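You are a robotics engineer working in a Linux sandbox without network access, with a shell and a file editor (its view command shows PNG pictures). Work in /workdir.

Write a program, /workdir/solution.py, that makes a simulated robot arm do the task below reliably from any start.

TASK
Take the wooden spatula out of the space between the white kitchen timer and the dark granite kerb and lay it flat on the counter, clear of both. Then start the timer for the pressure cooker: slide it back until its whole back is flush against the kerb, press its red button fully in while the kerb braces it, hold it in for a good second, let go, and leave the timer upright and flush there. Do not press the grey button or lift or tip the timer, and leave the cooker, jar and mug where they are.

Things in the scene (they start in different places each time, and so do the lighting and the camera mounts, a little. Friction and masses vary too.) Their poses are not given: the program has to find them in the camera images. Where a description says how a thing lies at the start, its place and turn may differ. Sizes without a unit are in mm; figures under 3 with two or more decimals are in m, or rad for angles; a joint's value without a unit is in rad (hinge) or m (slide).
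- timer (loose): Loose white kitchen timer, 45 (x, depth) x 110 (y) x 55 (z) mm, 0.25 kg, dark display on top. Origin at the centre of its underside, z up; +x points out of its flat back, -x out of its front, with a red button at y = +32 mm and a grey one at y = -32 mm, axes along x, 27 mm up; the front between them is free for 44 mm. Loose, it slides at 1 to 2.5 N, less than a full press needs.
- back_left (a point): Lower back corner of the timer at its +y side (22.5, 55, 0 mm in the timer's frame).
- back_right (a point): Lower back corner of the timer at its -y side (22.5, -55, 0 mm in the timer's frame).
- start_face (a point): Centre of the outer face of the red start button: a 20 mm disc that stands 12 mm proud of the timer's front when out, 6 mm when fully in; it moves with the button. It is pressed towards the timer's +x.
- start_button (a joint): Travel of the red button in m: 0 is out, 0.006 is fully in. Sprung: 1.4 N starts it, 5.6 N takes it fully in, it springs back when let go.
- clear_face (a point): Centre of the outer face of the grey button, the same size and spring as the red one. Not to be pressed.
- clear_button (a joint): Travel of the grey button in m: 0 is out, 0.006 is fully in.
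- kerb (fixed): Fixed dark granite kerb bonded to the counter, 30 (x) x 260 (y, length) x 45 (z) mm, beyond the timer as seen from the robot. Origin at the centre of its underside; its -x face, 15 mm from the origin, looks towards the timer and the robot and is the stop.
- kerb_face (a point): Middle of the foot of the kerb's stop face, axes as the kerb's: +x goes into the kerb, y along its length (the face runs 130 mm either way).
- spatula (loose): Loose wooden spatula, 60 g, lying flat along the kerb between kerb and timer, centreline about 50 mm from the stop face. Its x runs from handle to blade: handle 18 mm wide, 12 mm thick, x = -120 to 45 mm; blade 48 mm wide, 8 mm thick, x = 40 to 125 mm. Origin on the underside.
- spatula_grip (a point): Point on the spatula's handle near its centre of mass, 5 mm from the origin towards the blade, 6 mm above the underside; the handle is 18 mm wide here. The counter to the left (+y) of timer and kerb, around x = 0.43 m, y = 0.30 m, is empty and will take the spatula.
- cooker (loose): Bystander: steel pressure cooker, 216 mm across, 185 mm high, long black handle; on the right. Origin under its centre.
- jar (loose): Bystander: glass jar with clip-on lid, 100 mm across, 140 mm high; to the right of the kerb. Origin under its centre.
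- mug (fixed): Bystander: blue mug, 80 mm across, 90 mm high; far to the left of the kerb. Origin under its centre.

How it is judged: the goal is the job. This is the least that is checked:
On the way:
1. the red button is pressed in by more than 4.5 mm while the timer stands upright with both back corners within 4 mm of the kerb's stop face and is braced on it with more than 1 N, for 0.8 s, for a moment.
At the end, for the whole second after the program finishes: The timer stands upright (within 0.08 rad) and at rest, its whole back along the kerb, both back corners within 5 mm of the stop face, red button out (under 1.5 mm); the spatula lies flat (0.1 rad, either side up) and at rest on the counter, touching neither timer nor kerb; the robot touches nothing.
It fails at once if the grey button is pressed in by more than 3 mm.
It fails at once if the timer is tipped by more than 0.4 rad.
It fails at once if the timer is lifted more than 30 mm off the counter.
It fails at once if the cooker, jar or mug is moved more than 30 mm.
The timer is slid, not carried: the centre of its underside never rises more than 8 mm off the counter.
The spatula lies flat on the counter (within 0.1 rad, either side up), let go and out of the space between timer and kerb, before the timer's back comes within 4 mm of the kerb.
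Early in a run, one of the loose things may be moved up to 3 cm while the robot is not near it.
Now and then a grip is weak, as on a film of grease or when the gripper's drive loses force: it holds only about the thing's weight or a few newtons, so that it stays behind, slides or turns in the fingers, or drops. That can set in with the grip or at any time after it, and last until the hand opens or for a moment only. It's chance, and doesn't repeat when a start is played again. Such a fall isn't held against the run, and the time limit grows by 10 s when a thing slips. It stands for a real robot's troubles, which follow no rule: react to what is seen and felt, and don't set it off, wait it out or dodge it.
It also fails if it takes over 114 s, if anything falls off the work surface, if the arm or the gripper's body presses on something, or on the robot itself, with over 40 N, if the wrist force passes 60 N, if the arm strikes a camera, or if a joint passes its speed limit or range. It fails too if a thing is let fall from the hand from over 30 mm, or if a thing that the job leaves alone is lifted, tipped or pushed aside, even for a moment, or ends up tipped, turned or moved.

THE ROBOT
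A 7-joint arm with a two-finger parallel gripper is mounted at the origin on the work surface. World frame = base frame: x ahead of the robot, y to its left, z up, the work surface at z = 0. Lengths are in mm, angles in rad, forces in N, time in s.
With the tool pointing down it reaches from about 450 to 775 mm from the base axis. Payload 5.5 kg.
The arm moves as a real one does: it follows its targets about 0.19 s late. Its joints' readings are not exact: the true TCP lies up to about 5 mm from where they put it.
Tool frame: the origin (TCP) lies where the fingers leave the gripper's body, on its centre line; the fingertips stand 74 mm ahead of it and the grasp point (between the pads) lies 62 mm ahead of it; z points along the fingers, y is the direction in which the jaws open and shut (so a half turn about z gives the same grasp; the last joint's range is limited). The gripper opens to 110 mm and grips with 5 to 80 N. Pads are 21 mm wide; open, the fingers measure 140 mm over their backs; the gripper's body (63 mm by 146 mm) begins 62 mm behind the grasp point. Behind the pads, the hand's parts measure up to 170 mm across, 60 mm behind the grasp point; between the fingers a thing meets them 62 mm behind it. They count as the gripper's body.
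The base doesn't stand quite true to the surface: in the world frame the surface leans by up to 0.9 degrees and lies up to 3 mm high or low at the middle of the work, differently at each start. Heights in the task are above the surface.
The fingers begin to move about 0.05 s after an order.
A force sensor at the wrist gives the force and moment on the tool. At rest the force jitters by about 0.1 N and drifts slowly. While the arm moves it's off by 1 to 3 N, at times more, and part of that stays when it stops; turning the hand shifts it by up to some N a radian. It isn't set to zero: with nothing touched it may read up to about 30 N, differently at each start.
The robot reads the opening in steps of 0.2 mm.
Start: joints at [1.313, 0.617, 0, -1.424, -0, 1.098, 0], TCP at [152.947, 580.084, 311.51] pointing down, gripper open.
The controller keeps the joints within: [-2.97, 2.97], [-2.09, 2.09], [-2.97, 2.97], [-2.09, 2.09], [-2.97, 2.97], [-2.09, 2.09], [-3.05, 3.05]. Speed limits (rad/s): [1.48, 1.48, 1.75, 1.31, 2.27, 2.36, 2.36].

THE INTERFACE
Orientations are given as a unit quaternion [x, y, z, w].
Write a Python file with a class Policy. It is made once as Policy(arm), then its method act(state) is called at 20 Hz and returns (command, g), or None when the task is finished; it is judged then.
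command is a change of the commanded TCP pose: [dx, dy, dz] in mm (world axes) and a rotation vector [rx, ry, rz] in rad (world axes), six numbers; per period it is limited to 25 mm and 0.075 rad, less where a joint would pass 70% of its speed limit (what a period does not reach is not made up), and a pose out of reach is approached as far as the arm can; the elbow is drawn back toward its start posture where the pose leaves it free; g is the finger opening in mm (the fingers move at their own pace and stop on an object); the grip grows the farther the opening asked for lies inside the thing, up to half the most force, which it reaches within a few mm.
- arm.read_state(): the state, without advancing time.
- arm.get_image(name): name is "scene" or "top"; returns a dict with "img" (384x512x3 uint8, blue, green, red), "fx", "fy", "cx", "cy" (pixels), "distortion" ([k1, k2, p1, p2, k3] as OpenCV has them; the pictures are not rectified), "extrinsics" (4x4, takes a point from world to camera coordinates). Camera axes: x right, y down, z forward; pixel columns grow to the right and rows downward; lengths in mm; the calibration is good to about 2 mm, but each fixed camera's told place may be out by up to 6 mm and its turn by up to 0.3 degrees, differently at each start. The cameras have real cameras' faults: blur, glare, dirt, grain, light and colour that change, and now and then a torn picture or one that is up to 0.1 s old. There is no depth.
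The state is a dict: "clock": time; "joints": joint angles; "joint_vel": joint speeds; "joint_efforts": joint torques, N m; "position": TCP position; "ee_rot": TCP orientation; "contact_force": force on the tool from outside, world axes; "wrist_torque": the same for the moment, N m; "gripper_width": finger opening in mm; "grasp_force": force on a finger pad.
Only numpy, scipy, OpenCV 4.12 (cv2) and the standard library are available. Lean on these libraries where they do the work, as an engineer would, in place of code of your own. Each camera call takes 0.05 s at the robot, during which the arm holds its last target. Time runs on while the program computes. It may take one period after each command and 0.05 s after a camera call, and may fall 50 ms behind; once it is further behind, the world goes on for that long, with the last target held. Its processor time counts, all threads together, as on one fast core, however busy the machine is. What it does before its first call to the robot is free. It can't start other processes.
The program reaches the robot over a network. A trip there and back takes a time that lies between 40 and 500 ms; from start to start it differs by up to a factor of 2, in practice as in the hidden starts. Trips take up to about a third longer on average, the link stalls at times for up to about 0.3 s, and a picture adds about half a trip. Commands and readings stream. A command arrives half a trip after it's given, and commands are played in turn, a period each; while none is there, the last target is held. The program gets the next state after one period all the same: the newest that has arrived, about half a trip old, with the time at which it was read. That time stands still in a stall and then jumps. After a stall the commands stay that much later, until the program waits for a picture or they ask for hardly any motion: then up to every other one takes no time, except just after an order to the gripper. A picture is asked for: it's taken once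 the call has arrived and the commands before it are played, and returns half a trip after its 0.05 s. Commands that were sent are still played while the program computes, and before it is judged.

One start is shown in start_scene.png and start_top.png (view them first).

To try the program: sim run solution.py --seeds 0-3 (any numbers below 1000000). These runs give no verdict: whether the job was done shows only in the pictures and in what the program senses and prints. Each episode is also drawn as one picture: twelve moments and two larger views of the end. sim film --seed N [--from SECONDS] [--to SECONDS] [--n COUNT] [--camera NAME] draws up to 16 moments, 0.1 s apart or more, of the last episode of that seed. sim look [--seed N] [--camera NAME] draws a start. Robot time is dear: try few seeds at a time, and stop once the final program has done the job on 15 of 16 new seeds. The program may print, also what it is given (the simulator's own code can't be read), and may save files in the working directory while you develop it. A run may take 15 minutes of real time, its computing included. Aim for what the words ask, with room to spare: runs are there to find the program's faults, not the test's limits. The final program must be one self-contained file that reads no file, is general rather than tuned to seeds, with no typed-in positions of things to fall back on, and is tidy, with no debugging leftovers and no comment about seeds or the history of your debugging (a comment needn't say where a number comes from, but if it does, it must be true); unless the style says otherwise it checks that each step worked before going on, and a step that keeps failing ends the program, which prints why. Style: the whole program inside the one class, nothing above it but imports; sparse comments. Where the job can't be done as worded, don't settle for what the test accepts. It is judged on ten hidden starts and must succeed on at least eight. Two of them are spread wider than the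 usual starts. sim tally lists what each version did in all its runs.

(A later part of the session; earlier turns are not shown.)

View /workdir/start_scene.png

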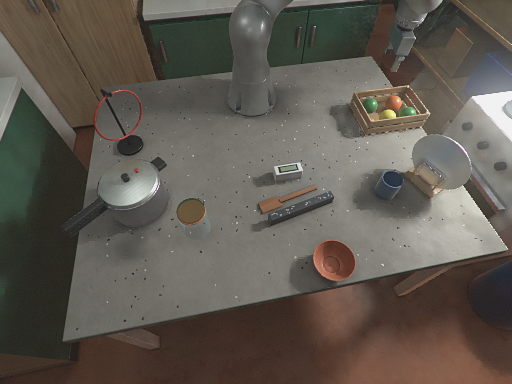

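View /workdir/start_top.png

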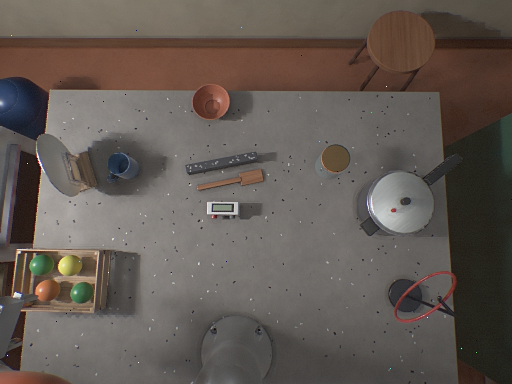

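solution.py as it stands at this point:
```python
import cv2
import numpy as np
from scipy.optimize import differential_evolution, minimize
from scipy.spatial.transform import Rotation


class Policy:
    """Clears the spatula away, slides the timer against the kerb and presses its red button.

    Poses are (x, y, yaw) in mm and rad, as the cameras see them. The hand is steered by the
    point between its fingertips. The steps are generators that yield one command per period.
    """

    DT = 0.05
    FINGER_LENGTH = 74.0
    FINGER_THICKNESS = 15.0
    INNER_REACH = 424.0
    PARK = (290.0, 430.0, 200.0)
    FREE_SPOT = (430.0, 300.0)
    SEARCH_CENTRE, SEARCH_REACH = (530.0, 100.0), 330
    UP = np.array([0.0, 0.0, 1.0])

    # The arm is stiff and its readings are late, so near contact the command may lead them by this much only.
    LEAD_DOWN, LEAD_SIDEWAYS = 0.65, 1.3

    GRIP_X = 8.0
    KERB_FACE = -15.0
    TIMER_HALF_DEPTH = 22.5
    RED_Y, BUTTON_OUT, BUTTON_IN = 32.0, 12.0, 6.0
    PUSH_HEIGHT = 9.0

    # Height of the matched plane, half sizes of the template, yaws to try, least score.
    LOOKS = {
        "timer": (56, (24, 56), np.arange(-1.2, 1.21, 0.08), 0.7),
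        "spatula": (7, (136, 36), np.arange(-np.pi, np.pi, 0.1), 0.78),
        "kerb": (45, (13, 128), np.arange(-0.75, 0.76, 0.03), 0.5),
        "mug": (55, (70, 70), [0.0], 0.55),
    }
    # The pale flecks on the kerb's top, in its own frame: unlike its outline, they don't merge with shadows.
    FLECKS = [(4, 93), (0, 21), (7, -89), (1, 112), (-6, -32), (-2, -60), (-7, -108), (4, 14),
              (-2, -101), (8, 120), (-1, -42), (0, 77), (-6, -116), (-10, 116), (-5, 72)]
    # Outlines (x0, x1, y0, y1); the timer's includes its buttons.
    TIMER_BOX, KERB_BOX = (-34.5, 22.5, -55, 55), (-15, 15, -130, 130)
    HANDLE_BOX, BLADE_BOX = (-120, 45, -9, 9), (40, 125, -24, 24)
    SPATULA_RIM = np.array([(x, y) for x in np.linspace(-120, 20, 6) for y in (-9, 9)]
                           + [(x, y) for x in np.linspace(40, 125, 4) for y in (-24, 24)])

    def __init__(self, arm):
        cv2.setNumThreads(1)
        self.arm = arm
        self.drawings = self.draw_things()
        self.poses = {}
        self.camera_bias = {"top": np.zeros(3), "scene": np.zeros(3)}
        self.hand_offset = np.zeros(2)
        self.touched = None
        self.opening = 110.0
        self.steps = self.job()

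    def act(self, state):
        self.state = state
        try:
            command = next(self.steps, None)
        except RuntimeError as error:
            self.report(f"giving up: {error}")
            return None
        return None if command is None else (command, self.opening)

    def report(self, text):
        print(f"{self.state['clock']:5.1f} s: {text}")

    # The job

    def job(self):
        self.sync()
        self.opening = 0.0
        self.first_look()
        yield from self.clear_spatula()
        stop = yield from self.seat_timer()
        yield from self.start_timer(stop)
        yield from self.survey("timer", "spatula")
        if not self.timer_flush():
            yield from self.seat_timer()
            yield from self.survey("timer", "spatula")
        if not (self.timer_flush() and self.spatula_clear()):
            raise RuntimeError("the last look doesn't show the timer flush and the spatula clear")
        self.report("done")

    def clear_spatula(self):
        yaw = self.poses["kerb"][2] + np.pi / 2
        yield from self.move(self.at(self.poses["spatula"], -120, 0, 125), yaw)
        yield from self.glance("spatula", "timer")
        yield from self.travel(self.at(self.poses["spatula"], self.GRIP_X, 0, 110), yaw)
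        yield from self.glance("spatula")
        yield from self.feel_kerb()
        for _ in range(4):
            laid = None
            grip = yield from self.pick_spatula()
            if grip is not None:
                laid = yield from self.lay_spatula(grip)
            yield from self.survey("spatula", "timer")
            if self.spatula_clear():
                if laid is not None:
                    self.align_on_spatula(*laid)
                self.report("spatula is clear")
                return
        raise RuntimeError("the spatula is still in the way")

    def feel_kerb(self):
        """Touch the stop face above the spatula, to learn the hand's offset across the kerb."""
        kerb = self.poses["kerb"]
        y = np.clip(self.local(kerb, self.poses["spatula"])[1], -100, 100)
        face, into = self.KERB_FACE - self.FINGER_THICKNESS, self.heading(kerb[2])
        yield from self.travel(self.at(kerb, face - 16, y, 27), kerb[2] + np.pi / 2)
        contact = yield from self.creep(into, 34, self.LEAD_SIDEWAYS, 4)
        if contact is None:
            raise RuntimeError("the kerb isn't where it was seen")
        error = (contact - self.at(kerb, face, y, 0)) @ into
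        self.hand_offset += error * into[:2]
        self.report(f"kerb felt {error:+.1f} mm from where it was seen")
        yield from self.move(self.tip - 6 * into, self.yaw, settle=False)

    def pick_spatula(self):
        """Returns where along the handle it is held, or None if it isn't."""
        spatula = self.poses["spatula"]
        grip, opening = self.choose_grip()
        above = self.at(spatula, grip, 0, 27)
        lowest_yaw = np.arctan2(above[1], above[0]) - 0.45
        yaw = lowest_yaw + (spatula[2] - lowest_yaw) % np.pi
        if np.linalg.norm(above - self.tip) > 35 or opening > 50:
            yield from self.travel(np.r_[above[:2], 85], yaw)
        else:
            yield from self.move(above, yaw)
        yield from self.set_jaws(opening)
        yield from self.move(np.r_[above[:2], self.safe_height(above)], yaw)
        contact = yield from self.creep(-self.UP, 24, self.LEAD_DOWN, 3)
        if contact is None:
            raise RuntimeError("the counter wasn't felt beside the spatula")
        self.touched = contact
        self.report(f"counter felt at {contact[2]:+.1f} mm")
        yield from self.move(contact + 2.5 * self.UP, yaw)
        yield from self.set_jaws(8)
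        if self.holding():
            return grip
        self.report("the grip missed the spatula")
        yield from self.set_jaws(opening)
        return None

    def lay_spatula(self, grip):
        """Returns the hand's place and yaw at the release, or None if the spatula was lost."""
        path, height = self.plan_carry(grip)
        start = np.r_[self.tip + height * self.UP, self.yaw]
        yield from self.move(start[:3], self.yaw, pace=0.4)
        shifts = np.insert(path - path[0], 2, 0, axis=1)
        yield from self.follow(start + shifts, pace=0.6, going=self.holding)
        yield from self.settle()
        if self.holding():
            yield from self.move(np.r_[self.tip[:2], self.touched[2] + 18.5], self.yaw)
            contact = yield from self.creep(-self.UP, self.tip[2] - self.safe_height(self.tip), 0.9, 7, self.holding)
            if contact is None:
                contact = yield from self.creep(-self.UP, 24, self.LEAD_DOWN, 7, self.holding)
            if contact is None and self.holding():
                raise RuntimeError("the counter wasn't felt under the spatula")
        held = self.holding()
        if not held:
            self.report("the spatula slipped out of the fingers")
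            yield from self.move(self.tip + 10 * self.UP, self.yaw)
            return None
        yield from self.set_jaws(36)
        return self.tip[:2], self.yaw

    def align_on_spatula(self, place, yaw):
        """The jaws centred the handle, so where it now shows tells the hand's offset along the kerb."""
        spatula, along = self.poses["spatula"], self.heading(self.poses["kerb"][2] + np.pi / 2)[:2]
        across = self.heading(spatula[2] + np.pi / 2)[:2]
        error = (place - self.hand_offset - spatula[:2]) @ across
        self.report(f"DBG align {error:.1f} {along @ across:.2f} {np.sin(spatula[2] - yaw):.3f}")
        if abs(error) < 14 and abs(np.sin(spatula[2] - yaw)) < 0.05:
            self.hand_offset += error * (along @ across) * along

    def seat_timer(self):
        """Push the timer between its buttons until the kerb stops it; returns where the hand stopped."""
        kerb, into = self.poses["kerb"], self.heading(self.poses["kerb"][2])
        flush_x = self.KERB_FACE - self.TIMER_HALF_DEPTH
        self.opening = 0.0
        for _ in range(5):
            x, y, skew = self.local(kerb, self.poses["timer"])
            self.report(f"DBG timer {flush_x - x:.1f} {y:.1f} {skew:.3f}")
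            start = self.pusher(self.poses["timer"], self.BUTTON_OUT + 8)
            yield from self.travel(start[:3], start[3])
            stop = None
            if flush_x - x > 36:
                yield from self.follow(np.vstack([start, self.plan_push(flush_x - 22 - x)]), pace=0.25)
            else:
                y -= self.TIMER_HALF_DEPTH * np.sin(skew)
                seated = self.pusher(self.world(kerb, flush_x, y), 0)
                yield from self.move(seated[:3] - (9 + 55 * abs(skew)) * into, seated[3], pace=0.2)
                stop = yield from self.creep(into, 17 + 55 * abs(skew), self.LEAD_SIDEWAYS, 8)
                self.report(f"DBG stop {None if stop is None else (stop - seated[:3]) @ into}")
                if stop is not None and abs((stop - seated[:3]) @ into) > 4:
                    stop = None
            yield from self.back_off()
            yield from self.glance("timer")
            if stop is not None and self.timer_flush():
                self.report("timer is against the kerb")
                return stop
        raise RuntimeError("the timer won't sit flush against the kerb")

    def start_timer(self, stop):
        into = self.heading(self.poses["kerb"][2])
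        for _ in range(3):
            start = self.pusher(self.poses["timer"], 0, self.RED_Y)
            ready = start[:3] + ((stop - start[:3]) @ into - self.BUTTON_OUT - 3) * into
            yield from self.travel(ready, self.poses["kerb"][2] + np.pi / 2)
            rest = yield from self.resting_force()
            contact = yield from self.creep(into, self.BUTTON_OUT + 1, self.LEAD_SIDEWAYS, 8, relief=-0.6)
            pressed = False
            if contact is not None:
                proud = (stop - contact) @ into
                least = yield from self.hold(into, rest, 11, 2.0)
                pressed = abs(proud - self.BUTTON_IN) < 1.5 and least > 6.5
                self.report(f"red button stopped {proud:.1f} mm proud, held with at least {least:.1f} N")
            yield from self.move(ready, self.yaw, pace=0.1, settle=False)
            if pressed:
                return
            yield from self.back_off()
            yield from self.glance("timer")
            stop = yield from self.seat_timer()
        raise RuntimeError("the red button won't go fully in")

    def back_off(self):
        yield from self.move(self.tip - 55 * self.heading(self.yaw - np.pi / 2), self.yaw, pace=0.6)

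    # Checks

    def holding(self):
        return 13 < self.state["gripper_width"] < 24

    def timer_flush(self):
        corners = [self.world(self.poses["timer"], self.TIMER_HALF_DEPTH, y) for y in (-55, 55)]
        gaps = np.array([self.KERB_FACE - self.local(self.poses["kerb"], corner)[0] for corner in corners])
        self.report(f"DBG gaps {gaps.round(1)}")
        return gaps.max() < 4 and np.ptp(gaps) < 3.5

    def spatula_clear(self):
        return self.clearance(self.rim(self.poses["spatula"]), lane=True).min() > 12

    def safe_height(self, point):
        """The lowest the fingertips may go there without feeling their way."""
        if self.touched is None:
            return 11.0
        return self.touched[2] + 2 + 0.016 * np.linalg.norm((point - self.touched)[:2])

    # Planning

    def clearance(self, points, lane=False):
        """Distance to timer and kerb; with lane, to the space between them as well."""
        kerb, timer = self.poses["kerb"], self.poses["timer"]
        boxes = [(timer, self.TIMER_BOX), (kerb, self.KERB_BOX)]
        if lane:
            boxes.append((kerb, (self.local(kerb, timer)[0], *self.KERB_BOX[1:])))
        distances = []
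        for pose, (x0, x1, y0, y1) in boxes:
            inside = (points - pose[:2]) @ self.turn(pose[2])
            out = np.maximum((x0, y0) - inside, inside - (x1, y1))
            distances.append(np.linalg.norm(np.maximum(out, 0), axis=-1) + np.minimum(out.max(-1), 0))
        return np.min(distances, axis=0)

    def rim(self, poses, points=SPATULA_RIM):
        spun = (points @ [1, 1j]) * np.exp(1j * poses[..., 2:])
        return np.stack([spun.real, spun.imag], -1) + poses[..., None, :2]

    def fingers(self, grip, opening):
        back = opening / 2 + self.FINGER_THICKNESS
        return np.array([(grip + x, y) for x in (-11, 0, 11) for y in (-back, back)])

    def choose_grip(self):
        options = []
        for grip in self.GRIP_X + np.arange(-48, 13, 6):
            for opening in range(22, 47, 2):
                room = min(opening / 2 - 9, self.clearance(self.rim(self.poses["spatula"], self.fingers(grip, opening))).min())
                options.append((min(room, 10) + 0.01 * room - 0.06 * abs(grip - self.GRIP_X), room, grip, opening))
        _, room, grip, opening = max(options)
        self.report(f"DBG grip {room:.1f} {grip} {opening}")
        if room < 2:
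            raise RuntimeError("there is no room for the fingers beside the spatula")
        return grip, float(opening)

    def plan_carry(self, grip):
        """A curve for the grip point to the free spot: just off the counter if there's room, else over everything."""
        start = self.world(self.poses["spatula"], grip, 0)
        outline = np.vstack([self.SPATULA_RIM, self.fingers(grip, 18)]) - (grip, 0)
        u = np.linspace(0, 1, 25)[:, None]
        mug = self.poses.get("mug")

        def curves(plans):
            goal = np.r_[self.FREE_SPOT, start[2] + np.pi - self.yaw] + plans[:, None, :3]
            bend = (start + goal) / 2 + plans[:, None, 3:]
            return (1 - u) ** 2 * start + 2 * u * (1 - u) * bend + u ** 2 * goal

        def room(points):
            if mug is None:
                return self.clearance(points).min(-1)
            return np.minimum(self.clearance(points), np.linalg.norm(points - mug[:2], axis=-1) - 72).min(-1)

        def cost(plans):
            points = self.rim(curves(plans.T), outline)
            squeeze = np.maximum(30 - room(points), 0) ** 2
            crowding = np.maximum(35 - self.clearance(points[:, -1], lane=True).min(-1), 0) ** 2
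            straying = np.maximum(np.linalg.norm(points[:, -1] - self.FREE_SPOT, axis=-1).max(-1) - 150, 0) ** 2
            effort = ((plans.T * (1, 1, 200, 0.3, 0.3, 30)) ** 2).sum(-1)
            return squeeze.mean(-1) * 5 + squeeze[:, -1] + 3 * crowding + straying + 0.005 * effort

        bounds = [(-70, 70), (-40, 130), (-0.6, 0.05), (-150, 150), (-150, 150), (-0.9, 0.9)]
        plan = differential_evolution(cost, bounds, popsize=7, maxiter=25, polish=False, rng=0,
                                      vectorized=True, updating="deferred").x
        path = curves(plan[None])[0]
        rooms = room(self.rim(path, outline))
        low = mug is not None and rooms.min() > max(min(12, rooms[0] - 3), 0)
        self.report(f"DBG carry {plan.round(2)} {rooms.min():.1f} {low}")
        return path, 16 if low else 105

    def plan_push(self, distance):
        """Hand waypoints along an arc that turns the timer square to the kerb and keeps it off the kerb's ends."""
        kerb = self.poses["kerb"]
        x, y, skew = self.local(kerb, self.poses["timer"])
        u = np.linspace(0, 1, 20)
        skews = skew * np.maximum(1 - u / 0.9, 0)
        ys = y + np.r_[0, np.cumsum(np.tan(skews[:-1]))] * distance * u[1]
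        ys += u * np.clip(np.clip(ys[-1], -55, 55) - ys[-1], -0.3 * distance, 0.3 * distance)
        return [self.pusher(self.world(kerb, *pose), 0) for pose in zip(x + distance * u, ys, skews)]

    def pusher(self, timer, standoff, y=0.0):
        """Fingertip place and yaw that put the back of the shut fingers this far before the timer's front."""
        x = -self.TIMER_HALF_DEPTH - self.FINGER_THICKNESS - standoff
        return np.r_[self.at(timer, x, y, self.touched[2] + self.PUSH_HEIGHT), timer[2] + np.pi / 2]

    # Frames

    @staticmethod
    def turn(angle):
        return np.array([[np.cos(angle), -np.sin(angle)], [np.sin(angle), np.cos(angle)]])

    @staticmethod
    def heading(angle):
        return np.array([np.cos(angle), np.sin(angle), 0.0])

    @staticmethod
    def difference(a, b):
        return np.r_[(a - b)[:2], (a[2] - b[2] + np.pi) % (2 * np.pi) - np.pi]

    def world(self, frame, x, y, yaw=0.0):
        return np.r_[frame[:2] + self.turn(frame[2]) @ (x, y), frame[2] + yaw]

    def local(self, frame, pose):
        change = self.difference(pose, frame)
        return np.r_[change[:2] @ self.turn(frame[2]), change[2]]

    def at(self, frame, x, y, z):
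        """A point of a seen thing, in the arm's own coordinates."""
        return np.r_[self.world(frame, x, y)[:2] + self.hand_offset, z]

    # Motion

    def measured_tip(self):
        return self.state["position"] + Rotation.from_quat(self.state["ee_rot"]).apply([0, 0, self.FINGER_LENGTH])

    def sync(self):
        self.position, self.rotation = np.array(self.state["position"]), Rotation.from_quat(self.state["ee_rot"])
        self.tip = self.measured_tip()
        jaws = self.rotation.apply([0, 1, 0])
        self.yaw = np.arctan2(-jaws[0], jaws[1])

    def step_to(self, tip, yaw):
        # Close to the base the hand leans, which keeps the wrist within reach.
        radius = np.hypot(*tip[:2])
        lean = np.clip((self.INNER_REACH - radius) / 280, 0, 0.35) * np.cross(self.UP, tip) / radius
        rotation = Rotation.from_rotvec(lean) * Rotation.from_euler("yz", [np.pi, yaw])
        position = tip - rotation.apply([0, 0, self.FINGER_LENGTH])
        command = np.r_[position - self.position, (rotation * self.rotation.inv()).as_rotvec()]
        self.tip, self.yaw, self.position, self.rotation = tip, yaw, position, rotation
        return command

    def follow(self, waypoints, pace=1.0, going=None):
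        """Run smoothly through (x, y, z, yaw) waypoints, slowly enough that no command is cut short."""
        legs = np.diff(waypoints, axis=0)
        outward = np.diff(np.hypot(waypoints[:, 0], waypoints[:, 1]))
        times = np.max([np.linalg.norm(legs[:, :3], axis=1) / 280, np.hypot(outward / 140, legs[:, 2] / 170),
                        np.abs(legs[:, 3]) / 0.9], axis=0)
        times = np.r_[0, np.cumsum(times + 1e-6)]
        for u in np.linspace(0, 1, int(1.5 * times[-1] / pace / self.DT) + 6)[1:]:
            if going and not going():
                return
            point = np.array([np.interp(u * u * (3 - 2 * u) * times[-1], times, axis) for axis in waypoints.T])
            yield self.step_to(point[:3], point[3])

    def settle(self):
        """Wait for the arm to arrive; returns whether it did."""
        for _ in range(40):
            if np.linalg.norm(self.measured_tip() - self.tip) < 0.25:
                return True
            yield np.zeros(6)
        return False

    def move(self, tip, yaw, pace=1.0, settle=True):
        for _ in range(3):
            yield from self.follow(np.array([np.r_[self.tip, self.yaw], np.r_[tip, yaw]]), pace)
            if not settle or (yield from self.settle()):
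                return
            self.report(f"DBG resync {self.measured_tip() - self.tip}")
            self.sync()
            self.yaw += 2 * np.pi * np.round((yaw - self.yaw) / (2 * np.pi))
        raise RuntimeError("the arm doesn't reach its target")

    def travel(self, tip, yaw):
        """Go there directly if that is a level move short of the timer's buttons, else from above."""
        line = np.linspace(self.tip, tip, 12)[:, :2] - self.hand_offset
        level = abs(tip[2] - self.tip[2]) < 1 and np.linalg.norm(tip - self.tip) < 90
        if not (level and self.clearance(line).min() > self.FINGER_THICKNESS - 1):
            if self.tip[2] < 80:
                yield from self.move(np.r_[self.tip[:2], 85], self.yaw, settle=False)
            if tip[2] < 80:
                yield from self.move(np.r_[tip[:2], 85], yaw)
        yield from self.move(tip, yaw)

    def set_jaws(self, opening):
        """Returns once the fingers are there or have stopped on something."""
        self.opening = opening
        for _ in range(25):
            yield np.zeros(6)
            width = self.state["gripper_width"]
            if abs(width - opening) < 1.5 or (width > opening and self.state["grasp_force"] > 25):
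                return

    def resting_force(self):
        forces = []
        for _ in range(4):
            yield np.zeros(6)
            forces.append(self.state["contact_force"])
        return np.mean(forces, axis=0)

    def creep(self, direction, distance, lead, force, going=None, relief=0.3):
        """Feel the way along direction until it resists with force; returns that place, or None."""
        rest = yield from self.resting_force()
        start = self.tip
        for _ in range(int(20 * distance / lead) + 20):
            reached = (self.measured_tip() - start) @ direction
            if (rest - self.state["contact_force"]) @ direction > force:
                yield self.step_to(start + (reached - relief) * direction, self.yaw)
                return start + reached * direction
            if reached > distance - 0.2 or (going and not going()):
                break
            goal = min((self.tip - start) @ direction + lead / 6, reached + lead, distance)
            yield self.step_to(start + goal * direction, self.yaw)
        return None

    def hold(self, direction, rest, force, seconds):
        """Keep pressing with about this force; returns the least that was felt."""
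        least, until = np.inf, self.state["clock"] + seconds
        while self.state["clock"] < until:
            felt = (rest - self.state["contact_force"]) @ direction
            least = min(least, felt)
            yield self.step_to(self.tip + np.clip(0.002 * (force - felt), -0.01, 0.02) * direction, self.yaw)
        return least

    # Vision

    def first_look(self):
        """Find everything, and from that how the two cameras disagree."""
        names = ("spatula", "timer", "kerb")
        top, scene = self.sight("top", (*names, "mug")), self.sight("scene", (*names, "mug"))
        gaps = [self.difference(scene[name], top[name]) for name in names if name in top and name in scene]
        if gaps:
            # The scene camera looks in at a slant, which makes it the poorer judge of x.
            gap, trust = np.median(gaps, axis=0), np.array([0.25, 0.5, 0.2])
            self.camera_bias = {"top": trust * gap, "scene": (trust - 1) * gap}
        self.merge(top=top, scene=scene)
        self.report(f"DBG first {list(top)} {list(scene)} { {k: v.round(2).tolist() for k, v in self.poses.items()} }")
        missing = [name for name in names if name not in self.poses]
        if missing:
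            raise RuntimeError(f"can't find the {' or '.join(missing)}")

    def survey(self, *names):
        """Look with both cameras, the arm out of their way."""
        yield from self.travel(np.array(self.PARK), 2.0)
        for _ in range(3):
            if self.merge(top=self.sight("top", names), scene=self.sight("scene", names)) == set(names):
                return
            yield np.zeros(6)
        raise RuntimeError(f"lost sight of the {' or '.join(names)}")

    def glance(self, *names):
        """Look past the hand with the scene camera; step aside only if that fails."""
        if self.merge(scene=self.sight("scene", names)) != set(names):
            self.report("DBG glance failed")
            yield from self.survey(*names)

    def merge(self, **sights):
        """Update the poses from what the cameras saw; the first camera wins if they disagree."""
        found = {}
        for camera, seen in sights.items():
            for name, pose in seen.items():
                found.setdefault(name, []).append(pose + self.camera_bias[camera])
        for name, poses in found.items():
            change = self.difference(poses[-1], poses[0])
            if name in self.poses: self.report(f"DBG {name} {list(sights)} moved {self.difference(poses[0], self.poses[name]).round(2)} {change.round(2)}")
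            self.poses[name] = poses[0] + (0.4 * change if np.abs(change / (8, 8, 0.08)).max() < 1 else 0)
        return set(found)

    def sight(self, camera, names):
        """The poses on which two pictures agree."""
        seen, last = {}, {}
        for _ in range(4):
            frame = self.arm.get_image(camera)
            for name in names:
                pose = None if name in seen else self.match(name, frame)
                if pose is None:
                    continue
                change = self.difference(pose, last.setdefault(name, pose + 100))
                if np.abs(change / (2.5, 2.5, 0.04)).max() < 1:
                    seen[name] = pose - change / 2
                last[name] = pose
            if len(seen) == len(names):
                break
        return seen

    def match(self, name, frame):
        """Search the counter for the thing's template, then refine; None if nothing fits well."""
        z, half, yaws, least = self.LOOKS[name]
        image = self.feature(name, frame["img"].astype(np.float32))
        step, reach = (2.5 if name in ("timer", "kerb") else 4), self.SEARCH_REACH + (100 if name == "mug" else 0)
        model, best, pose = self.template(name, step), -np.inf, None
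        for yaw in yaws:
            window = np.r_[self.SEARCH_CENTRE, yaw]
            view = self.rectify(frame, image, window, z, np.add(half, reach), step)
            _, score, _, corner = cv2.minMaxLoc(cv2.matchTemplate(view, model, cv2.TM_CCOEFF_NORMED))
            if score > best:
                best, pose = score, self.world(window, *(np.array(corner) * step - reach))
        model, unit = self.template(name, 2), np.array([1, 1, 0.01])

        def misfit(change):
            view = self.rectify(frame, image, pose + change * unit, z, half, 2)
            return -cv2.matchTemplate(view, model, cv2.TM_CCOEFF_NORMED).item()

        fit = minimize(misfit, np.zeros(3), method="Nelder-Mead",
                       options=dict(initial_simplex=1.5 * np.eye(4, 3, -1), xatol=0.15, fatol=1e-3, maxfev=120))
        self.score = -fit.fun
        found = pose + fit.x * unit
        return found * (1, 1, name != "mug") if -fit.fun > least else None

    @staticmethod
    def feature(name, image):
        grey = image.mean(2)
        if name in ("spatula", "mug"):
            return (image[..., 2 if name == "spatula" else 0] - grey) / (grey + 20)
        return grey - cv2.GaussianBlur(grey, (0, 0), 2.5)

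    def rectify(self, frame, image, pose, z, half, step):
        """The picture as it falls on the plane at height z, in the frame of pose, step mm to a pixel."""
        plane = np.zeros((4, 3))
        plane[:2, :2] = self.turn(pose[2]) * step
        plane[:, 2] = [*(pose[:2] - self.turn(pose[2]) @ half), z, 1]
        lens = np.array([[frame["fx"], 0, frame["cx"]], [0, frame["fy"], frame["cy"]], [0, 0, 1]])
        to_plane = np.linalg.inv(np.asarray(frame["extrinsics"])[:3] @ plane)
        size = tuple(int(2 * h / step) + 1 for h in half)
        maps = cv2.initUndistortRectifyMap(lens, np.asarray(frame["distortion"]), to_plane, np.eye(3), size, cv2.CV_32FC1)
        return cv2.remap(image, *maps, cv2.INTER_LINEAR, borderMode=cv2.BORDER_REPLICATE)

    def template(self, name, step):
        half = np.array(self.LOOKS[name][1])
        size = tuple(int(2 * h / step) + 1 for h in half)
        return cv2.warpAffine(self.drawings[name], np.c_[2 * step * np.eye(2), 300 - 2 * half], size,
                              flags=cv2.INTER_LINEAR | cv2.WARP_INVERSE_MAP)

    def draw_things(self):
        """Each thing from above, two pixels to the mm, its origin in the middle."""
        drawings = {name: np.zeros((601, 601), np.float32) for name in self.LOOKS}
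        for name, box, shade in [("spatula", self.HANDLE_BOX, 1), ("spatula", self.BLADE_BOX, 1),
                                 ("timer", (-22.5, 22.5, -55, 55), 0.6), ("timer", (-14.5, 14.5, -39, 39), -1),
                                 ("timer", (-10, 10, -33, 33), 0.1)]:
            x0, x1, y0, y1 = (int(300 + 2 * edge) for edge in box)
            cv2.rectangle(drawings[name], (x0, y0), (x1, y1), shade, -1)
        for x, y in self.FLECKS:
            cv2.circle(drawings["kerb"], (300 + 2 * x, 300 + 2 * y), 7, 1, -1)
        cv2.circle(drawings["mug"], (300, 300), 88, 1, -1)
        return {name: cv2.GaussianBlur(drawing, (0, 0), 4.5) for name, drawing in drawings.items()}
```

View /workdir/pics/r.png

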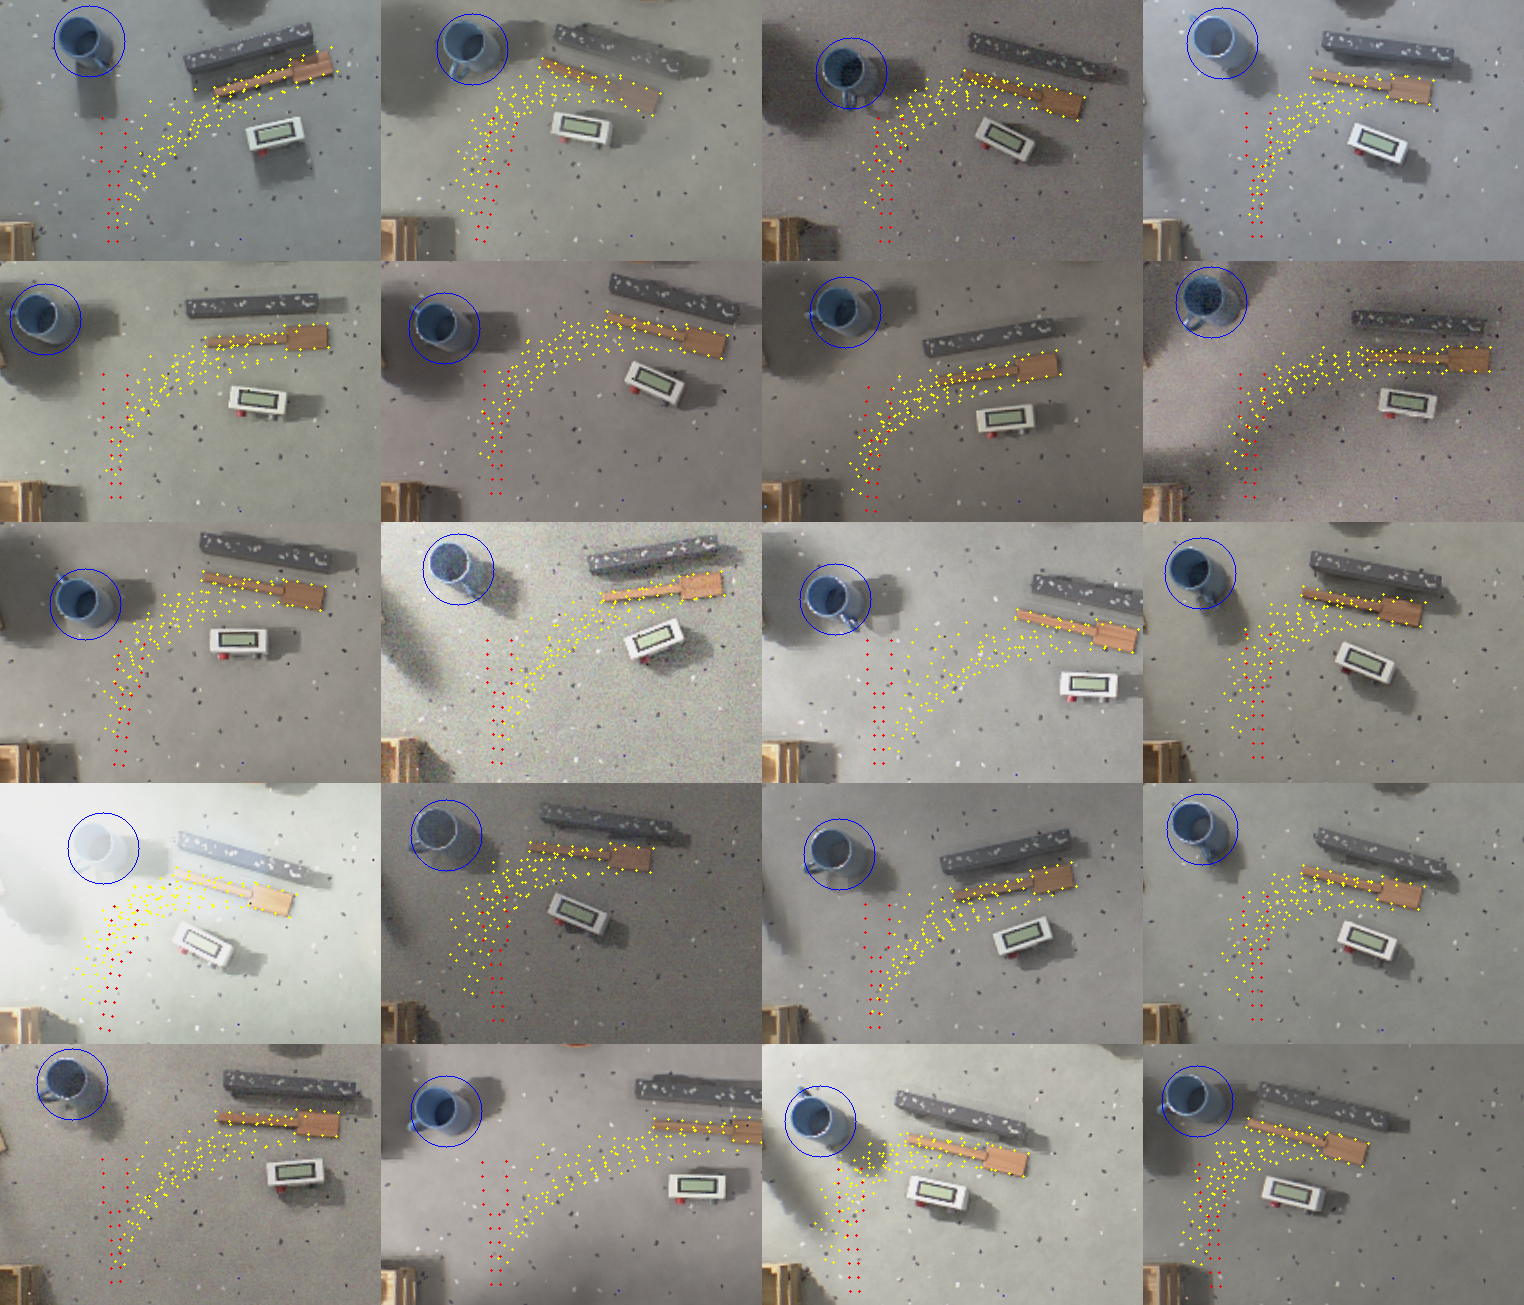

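```bash
cd /workdir; python3 - <<'E'
s=open('solution.py').read()
s=s.replace('''        def room(points):
            if mug is None:
                return self.clearance(points).min(-1)
            return np.minimum(self.clearance(points), np.linalg.norm(points - mug[:2], axis=-1) - 72).min(-1)
''','''        def room(poses):
            points = self.rim(poses, outline)
            gaps = [self.clearance(points).min(-1)]
            if mug is not None:
                gaps.append(np.linalg.norm(points - mug[:2], axis=-1).min(-1) - 72)
                gaps.append(np.linalg.norm(poses[..., :2] - mug[:2], axis=-1) - 125)
            return np.min(gaps, axis=0)
''')
s=s.replace('''            points = self.rim(curves(plans.T), outline)
            squeeze = np.maximum(30 - room(points), 0) ** 2
''','''            poses = curves(plans.T)
            points = self.rim(poses, outline)
            squeeze = np.maximum(30 - room(poses), 0) ** 2
''')
s=s.replace('''            straying = np.maximum(np.linalg.norm(points[:, -1] - self.FREE_SPOT, axis=-1).max(-1) - 150, 0) ** 2
''','''            spread = np.linalg.norm(points - self.FREE_SPOT, axis=-1) * (points[..., 1] > self.FREE_SPOT[1] + 60)
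            straying = np.maximum(spread.max((1, 2)) - 140, 0) ** 2
''')
s=s.replace("rooms = room(self.rim(path, outline))","rooms = room(path)")
s=s.replace('0.08), 0.7)','0.08), 0.68)').replace('0.1), 0.78)','0.1), 0.72)').replace('0.03), 0.5)','0.03), 0.53)').replace('[0.0], 0.55)','[0.0], 0.65)')
s=s.replace('self.sight("scene", (*names, "mug"))','self.sight("scene", names)')
open('solution.py','w').write(s)
E
python3 tv2.py | grep carry; sim run solution.py --seeds 0-1
```

```text
    DBG carry [  1.28  -5.33  -0.02 -14.09  -7.63  -0.4 ] 25.8 True
    DBG carry [ -5.94 -10.62  -0.    72.3  147.15   0.2 ] 21.1 True
    DBG carry [  4.37 -23.88  -0.14  97.79  99.85  -0.34] 26.7 True
    DBG carry [ 6.78  1.22 -0.01 25.32 17.67 -0.06] 28.9 True
    DBG carry [ 3.05  3.48 -0.   18.75 42.45 -0.51] 23.5 True
    DBG carry [  8.37   3.93   0.01 106.56  88.46  -0.53] 24.2 True
    DBG carry [-24.26   3.28  -0.03  -2.79 100.91  -0.52] 28.3 True
    DBG carry [17.12  6.86 -0.01 69.04 93.09 -0.89] 22.1 True
    DBG carry [-14.51 -22.21  -0.02  80.36 102.02  -0.25] 24.7 True
    DBG carry [ 3.32  1.28  0.01 14.06 20.55 -0.14] 29.3 True
    DBG carry [-0.33 -2.58 -0.01  1.02 -4.68 -0.05] 27.6 True
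    DBG carry [ 8.54 -1.15 -0.01 60.76 91.81 -0.6 ] 22.9 True
    DBG carry [-31.35  -5.12   0.03  73.01 142.57  -0.3 ] 23.0 True
    DBG carry [ 33.57  11.27  -0.07  31.31 117.18  -0.32] 20.0 True
    DBG carry [ -5.97   0.63  -0.01 -29.79  -0.73  -0.4 ] 26.0 True
    DBG carry [-0.8  -6.59 -0.02 63.7  68.41 -0.78] 21.8 True
    DBG carry [ 3.32 -2.98 -0.01  1.18 14.12 -0.12] 26.4 True
    DBG carry [ 0.62  1.82  0.01 18.36 15.64 -0.59] 23.3 True
    DBG carry [-16.44  47.94   0.01  88.59 128.07  -0.52] 14.0 True
    DBG carry [ -5.26  91.02   0.02  -0.78 104.24   0.17] 12.0 False
seed 0: ran (89.54 s, 1.94 s of it while the program computed)
  peaks (forces smoothed over 0.04 s; joint_speed as a share of its limit): {'wrist_N': 24.53, 'joint_speed': 0.41}
  printed:
      0.0 s: DBG first ['spatula', 'timer', 'kerb', 'mug'] ['spatula', 'timer', 'kerb'] {'spatula': [615.26, 98.94, -1.92], 'timer': [518.77, 126.26, -0.18], 'kerb': [670.18, 53.45, -0.3], 'mug': [682.6, 349.41, 0.0]}
      6.3 s: DBG spatula ['scene'] moved [ 0.03 -0.77 -0.  ] [0. 0. 0.]
      6.3 s: DBG timer ['scene'] moved [-0.54  0.38  0.  ] [0. 0. 0.]
      8.8 s: DBG spatula ['scene'] moved [-0.08 -0.04 -0.  ] [0. 0. 0.]
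     19.0 s: kerb felt +2.4 mm from where it was seen
     19.3 s: DBG grip 13.0 8.0 44
     26.0 s: counter felt at +6.2 mm
     27.1 s: DBG carry [-1.5600e+01  9.3600e+00 -1.0000e-02  8.4340e+01  1.3283e+02  1.5000e-01] 20.2 True
     49.4 s: DBG spatula ['top', 'scene'] moved [-205.85  214.27    1.91] [-1.71  2.07 -0.03]
     49.4 s: DBG timer ['top', 'scene'] moved [ 0.8  -0.72 -0.01] [-0.79  0.64  0.  ]
     49.4 s: DBG align -3.8 0.96 0.003
     49.4 s: spatula is clear
     49.4 s: DBG timer 128.6 25.4 0.115
     62.3 s: DBG timer ['scene'] moved [104.2  -26.02  -0.13] [0. 0. 0.]
     62.3 s: DBG timer 21.3 30.9 -0.012
     70.8 s: DBG stop -0.01230901508012907
     72.4 s: DBG timer ['scene'] moved [ 2.149e+01 -6.550e+00  1.000e-02] [0. 0. 0.]
     72.4 s: DBG gaps [-0.8 -1.5]
     72.4 s: timer is against the kerb
     81.2 s: red button stopped 6.0 mm proud, held with at least 9.3 N
     86.4 s: DBG timer ['top', 'scene'] moved [-0.89 -0.23  0.01] [ 1.03  0.55 -0.01]
     86.4 s: DBG spatula ['top', 'scene'] moved [ 0.64 -0.87  0.01] [-1.75  2.12 -0.03]
     86.4 s: DBG gaps [-0.7 -0.6]
     86.4 s: DBG gaps [-0.7 -0.6]
     86.4 s: done
seed 1: ran (85.43 s, 1.92 s of it while the program computed)
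  peaks (forces smoothed over 0.04 s; joint_speed as a share of its limit): {'wrist_N': 21.79, 'joint_speed': 0.42}
  printed:
      0.0 s: DBG first ['spatula', 'timer', 'kerb', 'mug'] ['spatula', 'timer', 'kerb'] {'spatula': [629.68, -16.06, -1.3], 'timer': [513.47, -24.58, 0.23], 'kerb': [685.86, 26.24, 0.26], 'mug': [698.29, 353.39, 0.0]}
      6.1 s: DBG spatula ['scene'] moved [-0.52 -0.53  0.01] [0. 0. 0.]
      6.1 s: DBG timer ['scene'] moved [0.11 0.25 0.  ] [0. 0. 0.]
      8.3 s: DBG spatula ['scene'] moved [-0.12 -0.04 -0.  ] [0. 0. 0.]
     18.0 s: kerb felt +4.9 mm from where it was seen
     18.3 s: DBG grip 13.0 8.0 44
     27.2 s: counter felt at +0.9 mm
     28.1 s: DBG carry [ 3.09 -1.06 -0.   -8.61 -2.6  -0.46] 25.9 True
     46.1 s: DBG spatula ['top', 'scene'] moved [-197.88  320.14    1.29] [-0.53 -0.46 -0.01]
     46.1 s: DBG timer ['top', 'scene'] moved [-0.07 -0.38 -0.  ] [-0.06  0.42  0.  ]
     46.1 s: DBG align -4.4 0.96 0.010
     46.1 s: spatula is clear
     46.1 s: DBG timer 142.2 -3.9 -0.038
     60.1 s: DBG timer ['scene'] moved [1.1887e+02 2.9690e+01 4.0000e-02] [0. 0. 0.]
     60.1 s: DBG timer 19.7 -6.4 0.005
     67.5 s: DBG stop -0.14829441462619186
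     69.2 s: DBG timer ['scene'] moved [21.22  5.45 -0.  ] [0. 0. 0.]
     69.2 s: DBG gaps [-2.4 -2. ]
     69.2 s: timer is against the kerb
     77.0 s: red button stopped 6.0 mm proud, held with at least 8.2 N
     82.6 s: DBG timer ['top', 'scene'] moved [-1.24  0.02  0.  ] [ 1.14  0.15 -0.  ]
     82.6 s: DBG spatula ['top', 'scene'] moved [0.24 0.23 0.  ] [-0.67 -0.46 -0.01]
     82.6 s: DBG gaps [-1.7 -1.3]
     82.6 s: DBG gaps [-1.7 -1.3]
     82.6 s: done
seed 0 drawn, picture: /workdir/pics/film_26_0.png
seed 1 drawn, picture: /workdir/pics/film_26_1.png
2 run
```

View /workdir/pics/film_26_0.png

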